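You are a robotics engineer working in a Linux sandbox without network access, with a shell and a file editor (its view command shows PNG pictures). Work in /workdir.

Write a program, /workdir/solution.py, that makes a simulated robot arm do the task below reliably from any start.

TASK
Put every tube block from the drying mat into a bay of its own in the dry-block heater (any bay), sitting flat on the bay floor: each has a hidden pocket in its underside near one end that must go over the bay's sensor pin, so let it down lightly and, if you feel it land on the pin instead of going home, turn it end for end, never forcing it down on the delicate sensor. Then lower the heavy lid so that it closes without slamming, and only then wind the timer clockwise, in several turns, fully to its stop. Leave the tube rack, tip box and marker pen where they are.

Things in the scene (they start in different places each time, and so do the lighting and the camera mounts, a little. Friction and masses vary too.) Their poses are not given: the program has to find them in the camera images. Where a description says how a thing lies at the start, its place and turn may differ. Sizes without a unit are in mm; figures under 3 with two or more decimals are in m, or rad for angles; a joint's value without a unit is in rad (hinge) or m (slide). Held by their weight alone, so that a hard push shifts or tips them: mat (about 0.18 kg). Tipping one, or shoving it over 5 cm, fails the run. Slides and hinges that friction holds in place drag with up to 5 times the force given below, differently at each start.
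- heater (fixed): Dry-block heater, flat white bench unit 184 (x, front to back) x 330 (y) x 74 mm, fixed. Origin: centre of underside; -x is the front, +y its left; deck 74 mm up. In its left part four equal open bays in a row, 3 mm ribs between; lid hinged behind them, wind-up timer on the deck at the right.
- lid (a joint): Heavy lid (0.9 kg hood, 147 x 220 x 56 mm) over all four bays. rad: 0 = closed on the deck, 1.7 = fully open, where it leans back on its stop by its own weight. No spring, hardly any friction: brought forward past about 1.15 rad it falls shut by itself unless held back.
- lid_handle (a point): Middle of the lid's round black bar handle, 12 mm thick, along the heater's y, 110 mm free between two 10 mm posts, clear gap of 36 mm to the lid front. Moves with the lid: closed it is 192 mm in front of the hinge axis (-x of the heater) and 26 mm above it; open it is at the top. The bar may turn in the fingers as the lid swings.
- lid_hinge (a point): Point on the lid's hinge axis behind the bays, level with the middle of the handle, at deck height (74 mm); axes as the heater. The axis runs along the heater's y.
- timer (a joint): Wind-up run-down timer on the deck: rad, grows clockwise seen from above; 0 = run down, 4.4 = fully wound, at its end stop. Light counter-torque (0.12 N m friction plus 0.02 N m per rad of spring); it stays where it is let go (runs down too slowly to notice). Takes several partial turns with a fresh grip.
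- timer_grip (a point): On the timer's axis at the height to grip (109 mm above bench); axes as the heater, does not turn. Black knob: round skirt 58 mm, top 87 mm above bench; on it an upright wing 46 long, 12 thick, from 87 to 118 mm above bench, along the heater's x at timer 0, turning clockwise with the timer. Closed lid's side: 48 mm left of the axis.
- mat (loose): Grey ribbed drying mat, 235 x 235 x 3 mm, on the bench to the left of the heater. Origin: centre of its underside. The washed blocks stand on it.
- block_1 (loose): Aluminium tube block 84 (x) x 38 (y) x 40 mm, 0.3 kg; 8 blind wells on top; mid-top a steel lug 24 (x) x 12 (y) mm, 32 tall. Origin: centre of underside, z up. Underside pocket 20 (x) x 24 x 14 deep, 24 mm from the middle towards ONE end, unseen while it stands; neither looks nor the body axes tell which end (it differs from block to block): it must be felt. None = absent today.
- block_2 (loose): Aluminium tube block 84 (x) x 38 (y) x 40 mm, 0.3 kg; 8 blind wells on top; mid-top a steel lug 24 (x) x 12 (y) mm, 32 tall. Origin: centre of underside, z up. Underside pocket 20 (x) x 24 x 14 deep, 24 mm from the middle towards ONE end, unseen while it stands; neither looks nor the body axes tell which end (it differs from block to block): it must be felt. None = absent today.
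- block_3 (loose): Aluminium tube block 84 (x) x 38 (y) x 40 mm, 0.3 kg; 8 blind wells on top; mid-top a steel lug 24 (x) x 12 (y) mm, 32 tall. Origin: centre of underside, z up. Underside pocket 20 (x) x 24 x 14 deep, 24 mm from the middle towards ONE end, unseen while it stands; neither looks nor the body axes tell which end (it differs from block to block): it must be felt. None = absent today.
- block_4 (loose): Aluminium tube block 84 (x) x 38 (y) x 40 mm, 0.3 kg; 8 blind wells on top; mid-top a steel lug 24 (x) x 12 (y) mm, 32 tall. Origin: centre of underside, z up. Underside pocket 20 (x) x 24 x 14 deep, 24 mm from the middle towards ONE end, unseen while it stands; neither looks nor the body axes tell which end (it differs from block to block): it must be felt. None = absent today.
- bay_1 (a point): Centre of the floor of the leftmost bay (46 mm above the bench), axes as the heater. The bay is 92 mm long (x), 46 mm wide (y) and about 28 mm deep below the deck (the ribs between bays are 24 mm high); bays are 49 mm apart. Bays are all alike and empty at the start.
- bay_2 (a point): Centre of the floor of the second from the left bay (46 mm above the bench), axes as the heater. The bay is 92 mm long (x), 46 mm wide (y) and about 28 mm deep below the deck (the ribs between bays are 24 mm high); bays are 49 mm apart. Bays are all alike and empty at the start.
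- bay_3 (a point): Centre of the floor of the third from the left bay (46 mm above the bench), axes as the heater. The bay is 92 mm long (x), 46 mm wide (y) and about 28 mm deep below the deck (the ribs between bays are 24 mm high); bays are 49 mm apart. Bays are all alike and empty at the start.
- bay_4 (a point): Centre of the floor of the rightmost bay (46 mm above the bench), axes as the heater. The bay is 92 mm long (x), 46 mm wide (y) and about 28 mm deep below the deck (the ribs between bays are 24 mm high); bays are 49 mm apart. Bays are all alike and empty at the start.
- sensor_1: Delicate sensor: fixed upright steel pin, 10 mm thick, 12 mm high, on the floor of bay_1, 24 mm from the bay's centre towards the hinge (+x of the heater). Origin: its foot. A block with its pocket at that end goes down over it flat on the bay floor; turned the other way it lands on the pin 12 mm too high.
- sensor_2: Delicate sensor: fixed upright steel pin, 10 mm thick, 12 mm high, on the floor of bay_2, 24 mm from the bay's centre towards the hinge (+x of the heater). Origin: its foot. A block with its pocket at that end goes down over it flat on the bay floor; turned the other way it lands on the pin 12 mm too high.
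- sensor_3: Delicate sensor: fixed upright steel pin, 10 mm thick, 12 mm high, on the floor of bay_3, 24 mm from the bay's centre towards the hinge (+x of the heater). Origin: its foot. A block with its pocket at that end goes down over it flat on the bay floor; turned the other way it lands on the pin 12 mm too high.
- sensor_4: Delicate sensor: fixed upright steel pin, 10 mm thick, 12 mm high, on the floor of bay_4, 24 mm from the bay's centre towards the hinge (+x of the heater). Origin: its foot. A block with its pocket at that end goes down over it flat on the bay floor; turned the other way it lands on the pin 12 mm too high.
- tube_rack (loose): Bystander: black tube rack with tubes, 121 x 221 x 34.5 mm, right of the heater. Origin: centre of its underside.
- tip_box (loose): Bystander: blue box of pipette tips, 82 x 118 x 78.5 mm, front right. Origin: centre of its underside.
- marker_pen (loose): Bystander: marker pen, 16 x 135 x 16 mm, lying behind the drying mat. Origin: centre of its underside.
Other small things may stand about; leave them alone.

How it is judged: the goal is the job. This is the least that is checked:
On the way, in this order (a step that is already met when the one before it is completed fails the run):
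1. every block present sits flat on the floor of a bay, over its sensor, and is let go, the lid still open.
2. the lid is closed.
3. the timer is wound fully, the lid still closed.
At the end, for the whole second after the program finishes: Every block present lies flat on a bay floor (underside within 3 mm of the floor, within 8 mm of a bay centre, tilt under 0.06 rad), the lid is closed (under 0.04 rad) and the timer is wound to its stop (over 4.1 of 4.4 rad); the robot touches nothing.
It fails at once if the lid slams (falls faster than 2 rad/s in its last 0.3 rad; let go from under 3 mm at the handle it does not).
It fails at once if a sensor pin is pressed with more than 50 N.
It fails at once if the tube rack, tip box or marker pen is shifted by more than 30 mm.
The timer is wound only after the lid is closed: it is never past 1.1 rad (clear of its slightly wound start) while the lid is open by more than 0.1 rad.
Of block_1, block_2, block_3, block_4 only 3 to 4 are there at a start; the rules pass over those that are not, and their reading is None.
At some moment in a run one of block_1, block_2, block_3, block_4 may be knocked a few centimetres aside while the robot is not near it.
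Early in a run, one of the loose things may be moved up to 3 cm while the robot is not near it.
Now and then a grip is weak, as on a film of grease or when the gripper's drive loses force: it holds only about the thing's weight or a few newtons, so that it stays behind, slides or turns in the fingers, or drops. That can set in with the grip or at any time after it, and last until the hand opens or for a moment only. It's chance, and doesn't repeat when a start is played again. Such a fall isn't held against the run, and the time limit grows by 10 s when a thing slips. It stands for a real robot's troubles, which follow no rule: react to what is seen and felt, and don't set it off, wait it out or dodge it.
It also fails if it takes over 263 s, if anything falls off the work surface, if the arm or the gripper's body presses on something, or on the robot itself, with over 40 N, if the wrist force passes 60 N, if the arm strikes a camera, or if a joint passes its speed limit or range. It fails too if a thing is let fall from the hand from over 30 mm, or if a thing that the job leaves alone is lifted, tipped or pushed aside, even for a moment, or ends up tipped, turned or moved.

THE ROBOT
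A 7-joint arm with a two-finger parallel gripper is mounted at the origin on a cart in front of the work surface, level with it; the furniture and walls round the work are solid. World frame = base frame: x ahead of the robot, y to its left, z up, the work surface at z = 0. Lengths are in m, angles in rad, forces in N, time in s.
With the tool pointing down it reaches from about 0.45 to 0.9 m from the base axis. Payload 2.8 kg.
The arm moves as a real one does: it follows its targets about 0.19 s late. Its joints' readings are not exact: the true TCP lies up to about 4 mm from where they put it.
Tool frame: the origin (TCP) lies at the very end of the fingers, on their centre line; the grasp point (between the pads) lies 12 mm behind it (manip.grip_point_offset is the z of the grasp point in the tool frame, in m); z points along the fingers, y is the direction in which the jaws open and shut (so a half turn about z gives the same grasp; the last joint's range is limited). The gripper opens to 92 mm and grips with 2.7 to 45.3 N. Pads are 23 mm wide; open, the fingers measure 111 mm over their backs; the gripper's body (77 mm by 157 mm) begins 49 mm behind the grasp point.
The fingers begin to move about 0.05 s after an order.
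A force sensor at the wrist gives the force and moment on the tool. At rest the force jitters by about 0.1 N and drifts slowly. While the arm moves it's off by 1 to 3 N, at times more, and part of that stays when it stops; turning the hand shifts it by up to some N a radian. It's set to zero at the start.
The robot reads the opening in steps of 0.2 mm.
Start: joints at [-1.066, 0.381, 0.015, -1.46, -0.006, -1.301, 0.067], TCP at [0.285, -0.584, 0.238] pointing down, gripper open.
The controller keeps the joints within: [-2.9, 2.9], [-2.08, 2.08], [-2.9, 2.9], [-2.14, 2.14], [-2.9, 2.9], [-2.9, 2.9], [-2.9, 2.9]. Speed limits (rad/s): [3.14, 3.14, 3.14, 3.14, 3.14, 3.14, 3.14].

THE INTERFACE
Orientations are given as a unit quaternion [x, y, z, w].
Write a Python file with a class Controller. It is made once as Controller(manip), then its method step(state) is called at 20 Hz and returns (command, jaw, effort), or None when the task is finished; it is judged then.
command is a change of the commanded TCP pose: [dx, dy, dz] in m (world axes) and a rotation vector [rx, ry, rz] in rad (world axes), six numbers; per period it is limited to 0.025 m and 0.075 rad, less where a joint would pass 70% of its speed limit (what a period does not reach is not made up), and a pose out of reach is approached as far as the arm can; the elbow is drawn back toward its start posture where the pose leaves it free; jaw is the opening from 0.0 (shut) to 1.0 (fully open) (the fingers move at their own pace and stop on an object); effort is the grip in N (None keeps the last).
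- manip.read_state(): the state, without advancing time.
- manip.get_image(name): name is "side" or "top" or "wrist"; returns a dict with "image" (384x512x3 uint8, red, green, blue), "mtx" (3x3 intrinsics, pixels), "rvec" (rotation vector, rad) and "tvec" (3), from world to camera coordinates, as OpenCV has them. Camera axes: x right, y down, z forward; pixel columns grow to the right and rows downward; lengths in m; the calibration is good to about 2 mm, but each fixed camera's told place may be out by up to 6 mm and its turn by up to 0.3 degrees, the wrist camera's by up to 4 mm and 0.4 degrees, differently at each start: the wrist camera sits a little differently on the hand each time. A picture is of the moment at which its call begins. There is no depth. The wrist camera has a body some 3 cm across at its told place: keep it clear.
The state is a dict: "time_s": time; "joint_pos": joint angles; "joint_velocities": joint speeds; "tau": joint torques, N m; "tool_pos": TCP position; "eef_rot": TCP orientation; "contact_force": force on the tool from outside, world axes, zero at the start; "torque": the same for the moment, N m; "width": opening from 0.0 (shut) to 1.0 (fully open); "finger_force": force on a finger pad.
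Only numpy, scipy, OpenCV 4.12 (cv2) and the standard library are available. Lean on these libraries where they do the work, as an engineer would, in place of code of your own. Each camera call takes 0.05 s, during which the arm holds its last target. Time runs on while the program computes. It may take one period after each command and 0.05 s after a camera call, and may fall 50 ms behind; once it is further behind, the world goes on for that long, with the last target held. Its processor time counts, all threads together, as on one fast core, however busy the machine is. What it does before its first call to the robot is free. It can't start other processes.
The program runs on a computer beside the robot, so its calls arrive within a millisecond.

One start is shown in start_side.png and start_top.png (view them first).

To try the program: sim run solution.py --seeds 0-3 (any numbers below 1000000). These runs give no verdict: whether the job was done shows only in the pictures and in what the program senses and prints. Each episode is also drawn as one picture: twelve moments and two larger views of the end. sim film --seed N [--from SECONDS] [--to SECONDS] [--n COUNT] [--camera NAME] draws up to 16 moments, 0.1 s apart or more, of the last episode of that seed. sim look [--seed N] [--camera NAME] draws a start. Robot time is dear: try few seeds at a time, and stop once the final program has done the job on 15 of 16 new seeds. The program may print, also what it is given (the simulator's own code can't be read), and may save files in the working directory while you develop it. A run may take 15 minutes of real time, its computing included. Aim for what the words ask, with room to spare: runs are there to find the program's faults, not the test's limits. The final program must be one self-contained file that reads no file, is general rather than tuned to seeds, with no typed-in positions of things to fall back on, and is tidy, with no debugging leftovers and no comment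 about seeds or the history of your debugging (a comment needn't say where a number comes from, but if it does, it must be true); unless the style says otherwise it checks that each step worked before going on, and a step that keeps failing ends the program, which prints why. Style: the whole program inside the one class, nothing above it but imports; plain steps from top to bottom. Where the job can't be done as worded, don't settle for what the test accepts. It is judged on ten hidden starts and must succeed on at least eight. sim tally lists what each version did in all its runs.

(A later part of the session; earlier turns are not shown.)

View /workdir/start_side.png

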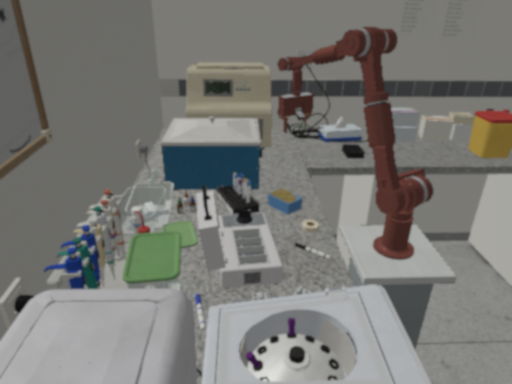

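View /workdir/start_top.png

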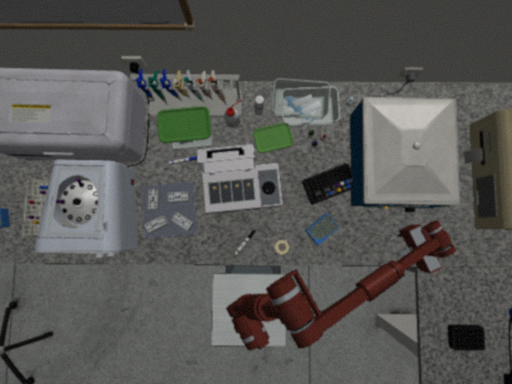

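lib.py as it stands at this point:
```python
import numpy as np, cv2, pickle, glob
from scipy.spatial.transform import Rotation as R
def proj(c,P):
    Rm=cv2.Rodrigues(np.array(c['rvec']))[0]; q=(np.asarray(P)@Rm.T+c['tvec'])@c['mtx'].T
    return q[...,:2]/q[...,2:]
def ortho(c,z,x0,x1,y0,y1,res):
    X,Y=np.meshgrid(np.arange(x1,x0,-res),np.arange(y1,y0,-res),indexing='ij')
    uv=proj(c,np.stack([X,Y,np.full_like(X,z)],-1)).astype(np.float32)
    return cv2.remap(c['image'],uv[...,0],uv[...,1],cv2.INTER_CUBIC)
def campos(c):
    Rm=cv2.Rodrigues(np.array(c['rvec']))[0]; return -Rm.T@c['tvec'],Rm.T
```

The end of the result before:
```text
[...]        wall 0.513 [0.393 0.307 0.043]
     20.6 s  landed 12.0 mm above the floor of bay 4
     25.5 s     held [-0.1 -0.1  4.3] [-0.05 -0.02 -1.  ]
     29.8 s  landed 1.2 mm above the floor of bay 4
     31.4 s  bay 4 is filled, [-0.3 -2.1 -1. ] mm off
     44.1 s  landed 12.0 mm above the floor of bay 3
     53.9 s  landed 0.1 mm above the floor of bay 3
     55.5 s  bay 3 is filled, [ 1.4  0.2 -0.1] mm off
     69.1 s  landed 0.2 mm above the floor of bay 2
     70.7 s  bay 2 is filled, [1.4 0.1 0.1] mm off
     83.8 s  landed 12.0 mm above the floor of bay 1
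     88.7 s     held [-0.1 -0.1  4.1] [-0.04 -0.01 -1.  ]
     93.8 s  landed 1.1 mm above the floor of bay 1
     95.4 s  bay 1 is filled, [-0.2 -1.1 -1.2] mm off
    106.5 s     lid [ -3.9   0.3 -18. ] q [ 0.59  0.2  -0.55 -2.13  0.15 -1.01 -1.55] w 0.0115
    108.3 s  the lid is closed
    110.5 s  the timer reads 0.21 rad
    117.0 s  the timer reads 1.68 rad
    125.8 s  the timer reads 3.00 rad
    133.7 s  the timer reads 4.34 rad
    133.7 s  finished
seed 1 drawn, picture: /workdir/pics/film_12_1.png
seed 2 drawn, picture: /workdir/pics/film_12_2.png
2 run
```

View /workdir/pics/film_12_1.png

View /workdir/pics/film_12_2.png

```bash
cd /workdir; cat > lg.py <<'E'
from lib import *
import sys
np.set_printoptions(precision=1,suppress=True,linewidth=170)
log,shots,H=pickle.load(open('d/r_%s.pkl'%sys.argv[1],'rb'))
for l in [l for l in log if float(sys.argv[2])<l['time_s']<float(sys.argv[3])][::int(sys.argv[4])]:
    print('%.2f'%l['time_s'],l['tool_pos']*1000,(l['tool_pos']-l['cp'])*1000,'a %.2f %.2f %.2f'%tuple(l['ca']),'F',l['contact_force'],'Tz %.2f w %.1f ff %.0f'%(l['torque'][2],l['width']*92,l['finger_force']),'q %.2f %.2f %.2f'%tuple(l['joint_pos'][[2,3,6]]))
E
python3 lg.py 34934 76 82 8; python3 lg.py 23265 99.5 107.3 4;  python3 lg.py 23265 117 133 6
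```

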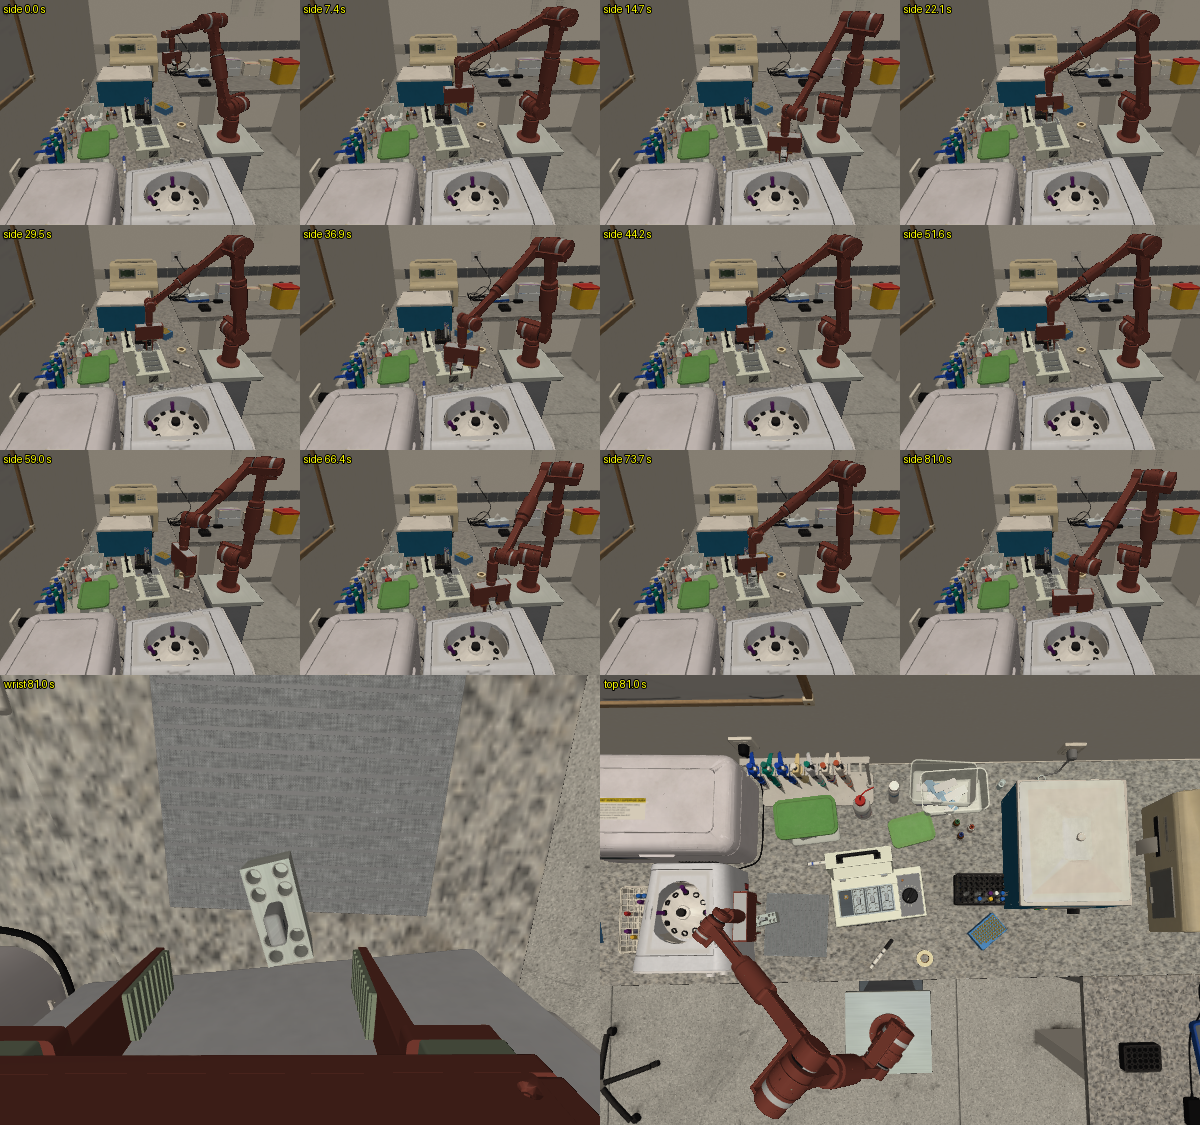

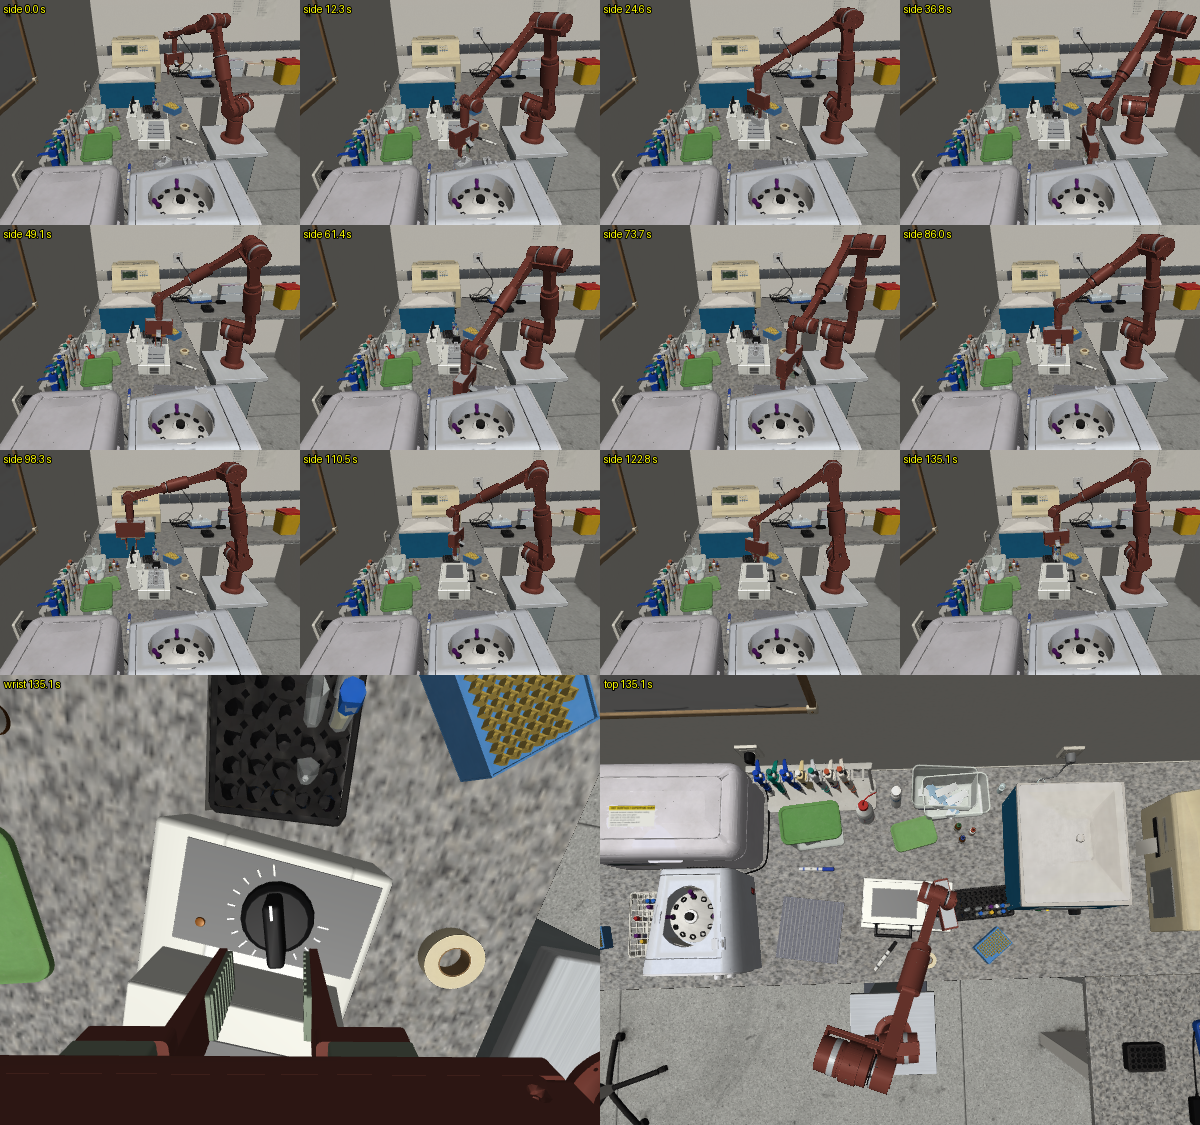

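```text
99.52 [603.1 -28.8 246.5] [-0.4  0.  -0.6] a 1.49 0.00 0.00 F [-1.6  0.9  2.6] Tz 0.01 w 11.5 ff 35 q -0.06 -1.56 -1.49
99.72 [603.1 -28.8 246.5] [ 0.5 -0.  -0.8] a 1.49 0.00 0.00 F [-2.3  1.2  1.7] Tz 0.00 w 11.5 ff 35 q -0.06 -1.56 -1.49
99.92 [603.1 -28.8 246.5] [ 5.6 -0.4 -2. ] a 1.49 0.00 0.00 F [-1.2  1.2 -0.3] Tz 0.02 w 11.5 ff 35 q -0.05 -1.56 -1.49
100.12 [599.3 -28.5 247.5] [11.4 -0.9 -3. ] a 1.49 0.00 0.00 F [ 1.6  1.1 -2.6] Tz 0.02 w 11.5 ff 35 q -0.05 -1.57 -1.49
100.32 [589.9 -27.8 249.8] [16.1 -1.2 -2.9] a 1.49 0.00 0.00 F [ 2.9  0.8 -5.8] Tz 0.02 w 11.5 ff 35 q -0.05 -1.59 -1.49
100.52 [576.  -26.7 252.4] [17.6 -1.3 -1.3] a 1.49 0.00 0.00 F [ 2.5  0.8 -5.3] Tz 0.02 w 11.5 ff 35 q -0.05 -1.62 -1.48
100.72 [560.7 -25.5 254. ] [17.8 -1.3  0.5] a 1.49 0.00 0.00 F [ 2.9  1.  -3.3] Tz 0.03 w 11.5 ff 35 q -0.06 -1.66 -1.48
100.92 [545.5 -24.3 254.4] [18.  -1.2  2.4] a 1.49 0.00 0.00 F [ 2.   0.9 -2.4] Tz 0.03 w 11.5 ff 35 q -0.06 -1.69 -1.48
101.12 [530.3 -23.1 253.6] [18.  -1.2  4.2] a 1.49 0.00 0.00 F [2.4 1.3 4.3] Tz 0.02 w 11.5 ff 35 q -0.07 -1.73 -1.47
101.32 [514.9 -21.9 251. ] [17.5 -1.2  5.5] a 1.49 0.00 0.00 F [1.1 0.7 4.6] Tz 0.01 w 11.5 ff 35 q -0.07 -1.77 -1.47
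101.52 [499.5 -20.7 246.7] [16.8 -1.1  6.3] a 1.49 0.00 0.00 F [0.4 0.5 2.8] Tz 0.02 w 11.5 ff 35 q -0.07 -1.80 -1.46
101.72 [484.6 -19.6 241.3] [16.  -1.   7.1] a 1.49 0.00 0.00 F [0.2 0.9 4.8] Tz 0.01 w 11.5 ff 35 q -0.08 -1.84 -1.46
101.92 [470.2 -18.5 234.8] [15.3 -0.9  7.9] a 1.49 0.00 0.00 F [-1.2  0.8  2.4] Tz 0.01 w 11.5 ff 35 q -0.08 -1.88 -1.45
102.12 [456.6 -17.4 227.3] [14.6 -0.9  8.7] a 1.49 0.00 0.00 F [-0.4  0.9  0.3] Tz 0.02 w 11.5 ff 35 q -0.08 -1.92 -1.45
102.32 [443.6 -16.4 219.1] [13.9 -0.8 10. ] a 1.49 0.00 0.00 F [0.1 0.4 0.3] Tz 0.02 w 11.5 ff 35 q -0.08 -1.96 -1.44
102.52 [431.4 -15.5 210.1] [13.1 -0.8 11.4] a 1.49 0.00 0.00 F [0.4 2.  0.3] Tz 0.01 w 11.5 ff 35 q -0.09 -2.00 -1.43
102.72 [419.7 -14.6 200. ] [12.4 -0.7 12.5] a 1.49 0.00 0.02 F [0.2 0.8 0.3] Tz 0.02 w 11.5 ff 35 q -0.09 -2.03 -1.43
102.92 [409.2 -13.9 189.8] [12.  -0.8 14.3] a 1.49 0.00 0.06 F [-0.6  1.7  0.7] Tz 0.01 w 11.5 ff 35 q -0.10 -2.06 -1.43
103.12 [398.9 -13.1 177.5] [10.9 -0.7 14.9] a 1.49 0.01 0.09 F [-1.4  2.  -0.4] Tz 0.01 w 11.5 ff 35 q -0.10 -2.07 -1.43
103.32 [389.  -12.4 164.4] [ 9.  -0.6 15.2] a 1.49 0.01 0.11 F [-0.6  2.8 -1.1] Tz -0.01 w 11.5 ff 35 q -0.11 -2.09 -1.44
103.52 [380.9 -11.8 150.9] [ 7.5 -0.5 15.1] a 1.49 0.01 0.13 F [-2.1  3.6 -0.6] Tz -0.02 w 11.5 ff 35 q -0.13 -2.11 -1.44
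103.72 [374.1 -11.2 137.6] [ 5.2 -0.3 12.8] a 1.49 0.01 0.15 F [-1.8  3.1  0.2] Tz -0.04 w 11.5 ff 35 q -0.16 -2.12 -1.45
103.92 [369.3 -10.9 126.4] [ 3.3 -0.1 10.3] a 1.49 0.01 0.16 F [-2.2  3.1  0.4] Tz -0.06 w 11.5 ff 35 q -0.21 -2.12 -1.45
104.12 [365.9 -10.6 117.3] [ 2.  -0.   8.1] a 1.49 0.01 0.16 F [-3.3  3.3 -0.3] Tz -0.06 w 11.5 ff 35 q -0.26 -2.13 -1.46
104.32 [363.7 -10.5 110.2] [1.1 0.  6.5] a 1.49 0.01 0.16 F [-3.9  4.  -0.6] Tz -0.07 w 11.5 ff 35 q -0.31 -2.13 -1.47
104.52 [362.2 -10.4 104.5] [0.5 0.1 5.2] a 1.49 0.01 0.16 F [-3.4  4.  -0.1] Tz -0.06 w 11.5 ff 35 q -0.35 -2.13 -1.48
104.72 [361.1 -10.3 100.1] [0.1 0.1 4.1] a 1.49 0.01 0.16 F [-3.9  3.6 -1. ] Tz -0.09 w 11.5 ff 35 q -0.39 -2.13 -1.49
104.92 [360.3 -10.2  96.4] [-0.3  0.1  3.1] a 1.49 0.01 0.16 F [-4.7  3.8 -1. ] Tz -0.09 w 11.5 ff 35 q -0.43 -2.13 -1.50
105.12 [359.7 -10.2  93.6] [-0.5  0.1  2.3] a 1.49 0.01 0.16 F [-5.5  4.4 -0.9] Tz -0.10 w 11.5 ff 35 q -0.45 -2.13 -1.51
105.32 [359.3 -10.2  91.4] [-0.6  0.1  2. ] a 1.49 0.01 0.16 F [-5.2  4.1 -0.9] Tz -0.08 w 11.5 ff 35 q -0.47 -2.13 -1.51
105.52 [358.9 -10.2  89.4] [-0.7  0.1  2. ] a 1.49 0.01 0.16 F [-5.7  4.3 -0.5] Tz -0.10 w 11.5 ff 35 q -0.48 -2.13 -1.52
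105.72 [358.6 -10.1  87.5] [-0.8  0.1  1.9] a 1.49 0.01 0.16 F [-5.4  4.1 -0.8] Tz -0.09 w 11.5 ff 35 q -0.50 -2.13 -1.52
105.92 [358.3 -10.1  85.6] [-0.8  0.1  1.9] a 1.49 0.01 0.16 F [-5.5  4.5 -0.3] Tz -0.10 w 11.5 ff 35 q -0.51 -2.13 -1.53
106.12 [358.  -10.1  83.6] [-0.9  0.1  1.9] a 1.49 0.01 0.16 F [-5.4  4.5 -0.7] Tz -0.09 w 11.5 ff 35 q -0.53 -2.13 -1.53
106.32 [357.7 -10.1  82.2] [-1.   0.1  1.9] a 1.49 0.01 0.16 F [-5.4  5.2  9.2] Tz -0.12 w 11.5 ff 35 q -0.54 -2.13 -1.54
106.52 [357.7 -10.1  82. ] [-1.   0.1  1.8] a 1.49 0.01 0.16 F [-7.1  5.5 17.3] Tz -0.13 w 11.5 ff 35 q -0.55 -2.13 -1.55
106.72 [360.6 -12.6  80.4] [ 1.9 -2.4  0.1] a 1.49 0.01 0.16 F [-0.7  1.6  0.4] Tz 0.02 w 31.5 ff 0 q -0.55 -2.13 -1.55
106.92 [359.5 -11.8  80.3] [ 0.8 -1.6 -0.1] a 1.49 0.01 0.16 F [-0.8  1.3  0.1] Tz 0.02 w 34.0 ff 0 q -0.55 -2.13 -1.55
107.12 [358.7 -10.9  80.4] [-0.  -0.7 -9.7] a 1.49 0.01 0.16 F [-0.4  0.8  0.5] Tz 0.02 w 34.0 ff 0 q -0.55 -2.13 -1.55
117.02 [ 454.  -176.6  159.7] [ 0.8  1.2 -0.2] a -1.79 0.00 0.00 F [-0.3 -0.5 -0. ] Tz 0.01 w 36.0 ff 0 q -0.53 -1.88 1.39
117.37 [ 454.1 -178.1  160.4] [ 0.9 -0.2  2.4] a -1.56 0.00 0.00 F [ 0.1  0.1 -0.2] Tz 0.01 w 36.0 ff 0 q -0.50 -1.88 1.36
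117.67 [ 453.7 -178.1  157.8] [ 0.5 -0.3  3.1] a -1.16 0.00 0.00 F [-0.5 -0.1 -0. ] Tz -0.00 w 36.0 ff 0 q -0.43 -1.89 1.09
117.97 [ 453.7 -178.2  154.5] [ 0.5 -0.3  3.2] a -0.77 0.00 0.00 F [0.3 0.3 0.2] Tz -0.01 w 36.0 ff 0 q -0.36 -1.91 0.71
118.27 [ 453.7 -178.2  151.1] [ 0.5 -0.3  3.2] a -0.37 0.00 0.00 F [0.1 0.4 0.6] Tz -0.01 w 36.0 ff 0 q -0.30 -1.92 0.32
118.57 [ 453.8 -178.2  147.8] [ 0.6 -0.4  3.2] a 0.03 0.00 0.00 F [-0.3  1.  -0.8] Tz -0.01 w 36.0 ff 0 q -0.25 -1.93 -0.06
118.87 [ 453.8 -178.2  144.4] [ 0.6 -0.4  3.2] a 0.43 0.00 0.00 F [-0.   0.9  0.9] Tz 0.00 w 36.0 ff 0 q -0.20 -1.94 -0.45
119.17 [ 453.8 -178.2  141. ] [ 0.6 -0.4  3.2] a 0.82 0.00 0.00 F [-0.5  1.2 -0.4] Tz -0.00 w 36.0 ff 0 q -0.16 -1.95 -0.84
119.47 [ 453.8 -178.2  137.6] [ 0.6 -0.4  3.2] a 1.22 0.00 0.00 F [-0.4  1.1 -0.7] Tz -0.00 w 36.0 ff 0 q -0.12 -1.96 -1.23
119.77 [ 453.8 -178.2  134.5] [ 0.6 -0.4  1.5] a 1.39 0.00 0.00 F [-0.6  1.   0.1] Tz 0.02 w 36.0 ff 0 q -0.08 -1.97 -1.58
120.07 [ 453.6 -178.2  133.5] [ 0.4 -0.3  0.5] a 1.39 0.00 0.00 F [-1.1  1.   0. ] Tz 0.01 w 36.0 ff 0 q -0.07 -1.97 -1.68
120.37 [ 453.4 -178.1  132.9] [ 0.2 -0.3  6.9] a 1.39 0.00 0.00 F [-1.   0.9  0.1] Tz 0.01 w 36.0 ff 0 q -0.07 -1.97 -1.69
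120.67 [ 453.2 -178.1  122.4] [ 0.  -0.2 13. ] a 1.39 0.00 0.00 F [-1.1  1.5 -0.4] Tz 0.00 w 36.0 ff 0 q -0.07 -1.98 -1.69
120.97 [ 453.1 -177.8  105.8] [-0.1  0.   8.4] a 1.39 0.00 0.00 F [-0.7  1.2  0. ] Tz 0.01 w 36.0 ff 0 q -0.08 -2.00 -1.69
121.27 [ 453.2 -177.8   97.7] [-0.   0.   0.7] a 1.39 0.00 0.00 F [-0.7  1.3 -0.4] Tz 0.02 w 36.0 ff 0 q -0.08 -2.00 -1.70
121.57 [ 453.2 -177.9   97.1] [ 0.  -0.   0.1] a 1.39 0.00 0.00 F [-1.1  1.1 -0.2] Tz 0.02 w 36.0 ff 0 q -0.08 -2.00 -1.70
121.87 [ 452.9 -177.8   97. ] [-0.3  0.   0. ] a 1.38 0.00 0.00 F [-1.4  1.3  0.2] Tz 0.02 w 11.9 ff 45 q -0.08 -2.00 -1.70
122.17 [ 452.8 -177.8   97. ] [-0.4  0.1 -0. ] a 1.22 0.00 0.00 F [-0.9  0.8  3.6] Tz 0.17 w 11.9 ff 45 q -0.09 -2.00 -1.66
122.47 [ 452.3 -177.6   96.9] [-0.9  0.2 -0.1] a 0.95 0.00 0.00 F [-1.   1.2  4.4] Tz 0.18 w 11.9 ff 45 q -0.11 -2.00 -1.47
122.77 [ 451.8 -177.3   96.9] [-1.4  0.5 -0.1] a 0.68 0.00 0.00 F [-0.8  1.7  4.6] Tz 0.18 w 11.9 ff 45 q -0.15 -1.99 -1.22
123.07 [ 451.3 -176.9   96.9] [-1.9  1.  -0.1] a 0.41 0.00 0.00 F [-2.5  2.5  6.5] Tz 0.19 w 11.9 ff 45 q -0.18 -1.99 -0.96
123.37 [ 451.  -176.3   96.9] [-2.2  1.5 -0.1] a 0.14 0.00 0.00 F [-2.5  3.3  7.4] Tz 0.19 w 11.9 ff 45 q -0.22 -1.98 -0.70
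123.67 [ 450.9 -175.8   96.8] [-2.3  2.1 -0.2] a -0.03 0.00 0.00 F [-3.   4.   8.1] Tz 0.20 w 11.9 ff 45 q -0.26 -1.98 -0.46
123.97 [ 450.9 -175.4   96.8] [-2.3  2.4 -0.2] a -0.11 0.00 0.00 F [-3.3  4.5  8. ] Tz 0.19 w 11.9 ff 45 q -0.28 -1.98 -0.32
124.27 [ 450.9 -175.3   96.8] [-2.3  2.6 -0.2] a -0.12 0.00 0.00 F [-3.9  4.8  8.6] Tz 0.19 w 11.9 ff 45 q -0.28 -1.97 -0.26
124.57 [ 452.2 -178.2   96. ] [-1.  -0.3 -1. ] a -0.12 0.00 0.00 F [-0.1  0.7  0. ] Tz -0.00 w 35.6 ff 0 q -0.29 -1.97 -0.25
124.87 [ 452.5 -178.5   96.8] [ -0.7  -0.7 -11.7] a -0.12 0.00 0.00 F [-0.2  0.2 -0.2] Tz -0.01 w 36.0 ff 0 q -0.29 -1.97 -0.25
125.17 [ 452.9 -178.5  118.6] [ -0.3  -0.7 -29.9] a -0.12 0.00 0.00 F [-0.   0.6 -0.8] Tz -0.01 w 36.0 ff 0 q -0.28 -1.95 -0.24
125.47 [ 453.6 -177.9  152.8] [ 0.4 -0.1 -7.2] a -0.12 0.00 0.00 F [-0.2  1.1  0.5] Tz 0.00 w 36.0 ff 0 q -0.28 -1.92 -0.22
125.77 [ 453.6 -176.4  159.5] [ 0.4  1.5 -0.3] a -0.12 0.00 0.00 F [ 0.1  0.9 -0.2] Tz 0.00 w 36.0 ff 0 q -0.28 -1.91 -0.22
126.12 [ 455.1 -178.1  157.9] [ 1.9 -0.3 21.1] a 0.04 0.00 0.00 F [-0.6  0.  -0.2] Tz -0.01 w 36.0 ff 0 q -0.26 -1.92 -0.25
126.42 [ 454.9 -178.8  138.9] [ 1.7 -1.   5.9] a 0.07 0.00 0.00 F [ 0.2  0.7 -0.6] Tz 0.00 w 36.0 ff 0 q -0.24 -1.94 -0.38
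126.72 [ 453.6 -178.1  133.8] [ 0.4 -0.3  0.8] a 0.07 0.00 0.00 F [-0.2  0.9 -0.1] Tz -0.01 w 36.0 ff 0 q -0.23 -1.95 -0.40
127.02 [ 452.8 -177.5  132. ] [-0.4  0.3 -0.6] a 0.07 0.00 0.00 F [0.1 0.9 0.1] Tz -0.00 w 36.0 ff 0 q -0.23 -1.95 -0.40
127.32 [ 452.8 -177.6  129.1] [-0.4  0.3  8.5] a 0.07 0.00 0.00 F [-0.2  1.1  0.1] Tz -0.01 w 36.0 ff 0 q -0.23 -1.95 -0.40
127.62 [ 452.6 -177.5  115.2] [-0.6  0.3 11.2] a 0.07 0.00 0.00 F [0.3 0.8 0.2] Tz -0.00 w 36.0 ff 0 q -0.22 -1.97 -0.41
127.92 [ 452.6 -177.5  100.2] [-0.6  0.3  3.2] a 0.07 0.00 0.00 F [-0.3  0.9  0. ] Tz -0.01 w 36.0 ff 0 q -0.22 -1.98 -0.41
128.22 [ 452.7 -177.6   96.1] [-0.5  0.3 -0.9] a 0.07 0.00 0.00 F [ 0.1  0.8 -0.1] Tz -0.01 w 36.0 ff 0 q -0.22 -1.98 -0.41
128.52 [ 452.7 -177.5   95.8] [-0.5  0.3 -1.2] a 0.07 0.00 0.00 F [ 0.1  1.  -0. ] Tz 0.01 w 30.4 ff 0 q -0.22 -1.98 -0.41
128.82 [ 452.3 -175.6   95.7] [-0.9  2.3 -1.3] a 0.03 0.00 0.00 F [0.2 4.1 2.3] Tz -0.06 w 11.9 ff 45 q -0.21 -1.98 -0.41
129.12 [ 452.2 -175.5   95.6] [-1.   2.3 -1.4] a -0.19 0.00 0.00 F [0.1 5.2 6.7] Tz 0.19 w 11.9 ff 45 q -0.22 -1.98 -0.34
129.42 [ 452.2 -175.3   95.6] [-1.   2.6 -1.4] a -0.46 0.00 0.00 F [-0.7  6.7  7.4] Tz 0.20 w 11.9 ff 45 q -0.26 -1.98 -0.11
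129.72 [ 452.3 -175.    95.6] [-0.9  2.8 -1.4] a -0.73 0.00 0.00 F [-1.   5.3  7.6] Tz 0.20 w 11.9 ff 45 q -0.30 -1.97 0.14
130.02 [ 452.5 -174.9   95.5] [-0.7  3.  -1.5] a -1.00 0.00 0.00 F [-0.   6.4  7.7] Tz 0.20 w 11.9 ff 45 q -0.34 -1.97 0.40
130.32 [ 452.7 -174.7   95.5] [-0.5  3.1 -1.5] a -1.16 0.00 0.00 F [-0.2  6.4  7.8] Tz 0.21 w 11.9 ff 45 q -0.37 -1.96 0.63
130.62 [ 452.8 -174.7   95.5] [-0.4  3.2 -1.5] a -1.23 0.00 0.00 F [0.7 5.8 7. ] Tz 0.21 w 11.9 ff 45 q -0.39 -1.96 0.76
130.92 [ 452.9 -174.6   95.5] [-0.3  3.2 -1.5] a -1.28 0.00 0.00 F [0.4 5.7 6.7] Tz 0.22 w 11.9 ff 45 q -0.40 -1.96 0.83
131.22 [ 452.9 -174.6   95.5] [-0.3  3.2 -1.5] a -1.32 0.00 0.00 F [0.2 5.7 6.1] Tz 0.20 w 11.9 ff 45 q -0.40 -1.96 0.87
131.52 [ 452.9 -174.6   95.5] [-0.3  3.3 -1.5] a -1.37 0.00 0.00 F [0.5 6.2 6. ] Tz 0.21 w 11.9 ff 45 q -0.40 -1.96 0.92
131.82 [ 453.  -174.7   95.5] [-0.2  3.2 -1.5] a -1.38 0.00 0.00 F [0.3 4.5 6. ] Tz 0.96 w 11.9 ff 45 q -0.40 -1.96 0.95
132.12 [ 452.2 -180.    95.3] [-1.  -2.2 -1.7] a -1.38 0.00 0.00 F [ 0.  -0.3 -0.8] Tz -0.00 w 35.1 ff 0 q -0.40 -1.96 0.97
132.42 [ 452.2 -178.8   94.9] [-1.  -0.9 -8.6] a -1.38 0.00 0.00 F [-0.2 -0.1 -0.5] Tz 0.00 w 36.0 ff 0 q -0.39 -1.96 0.98
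132.72 [ 451.2 -177.8  111.1] [ -2.    0.  -31.2] a -1.38 0.00 0.00 F [ 0.7 -0.5 -0.4] Tz 0.01 w 36.0 ff 0 q -0.39 -1.94 0.99
```

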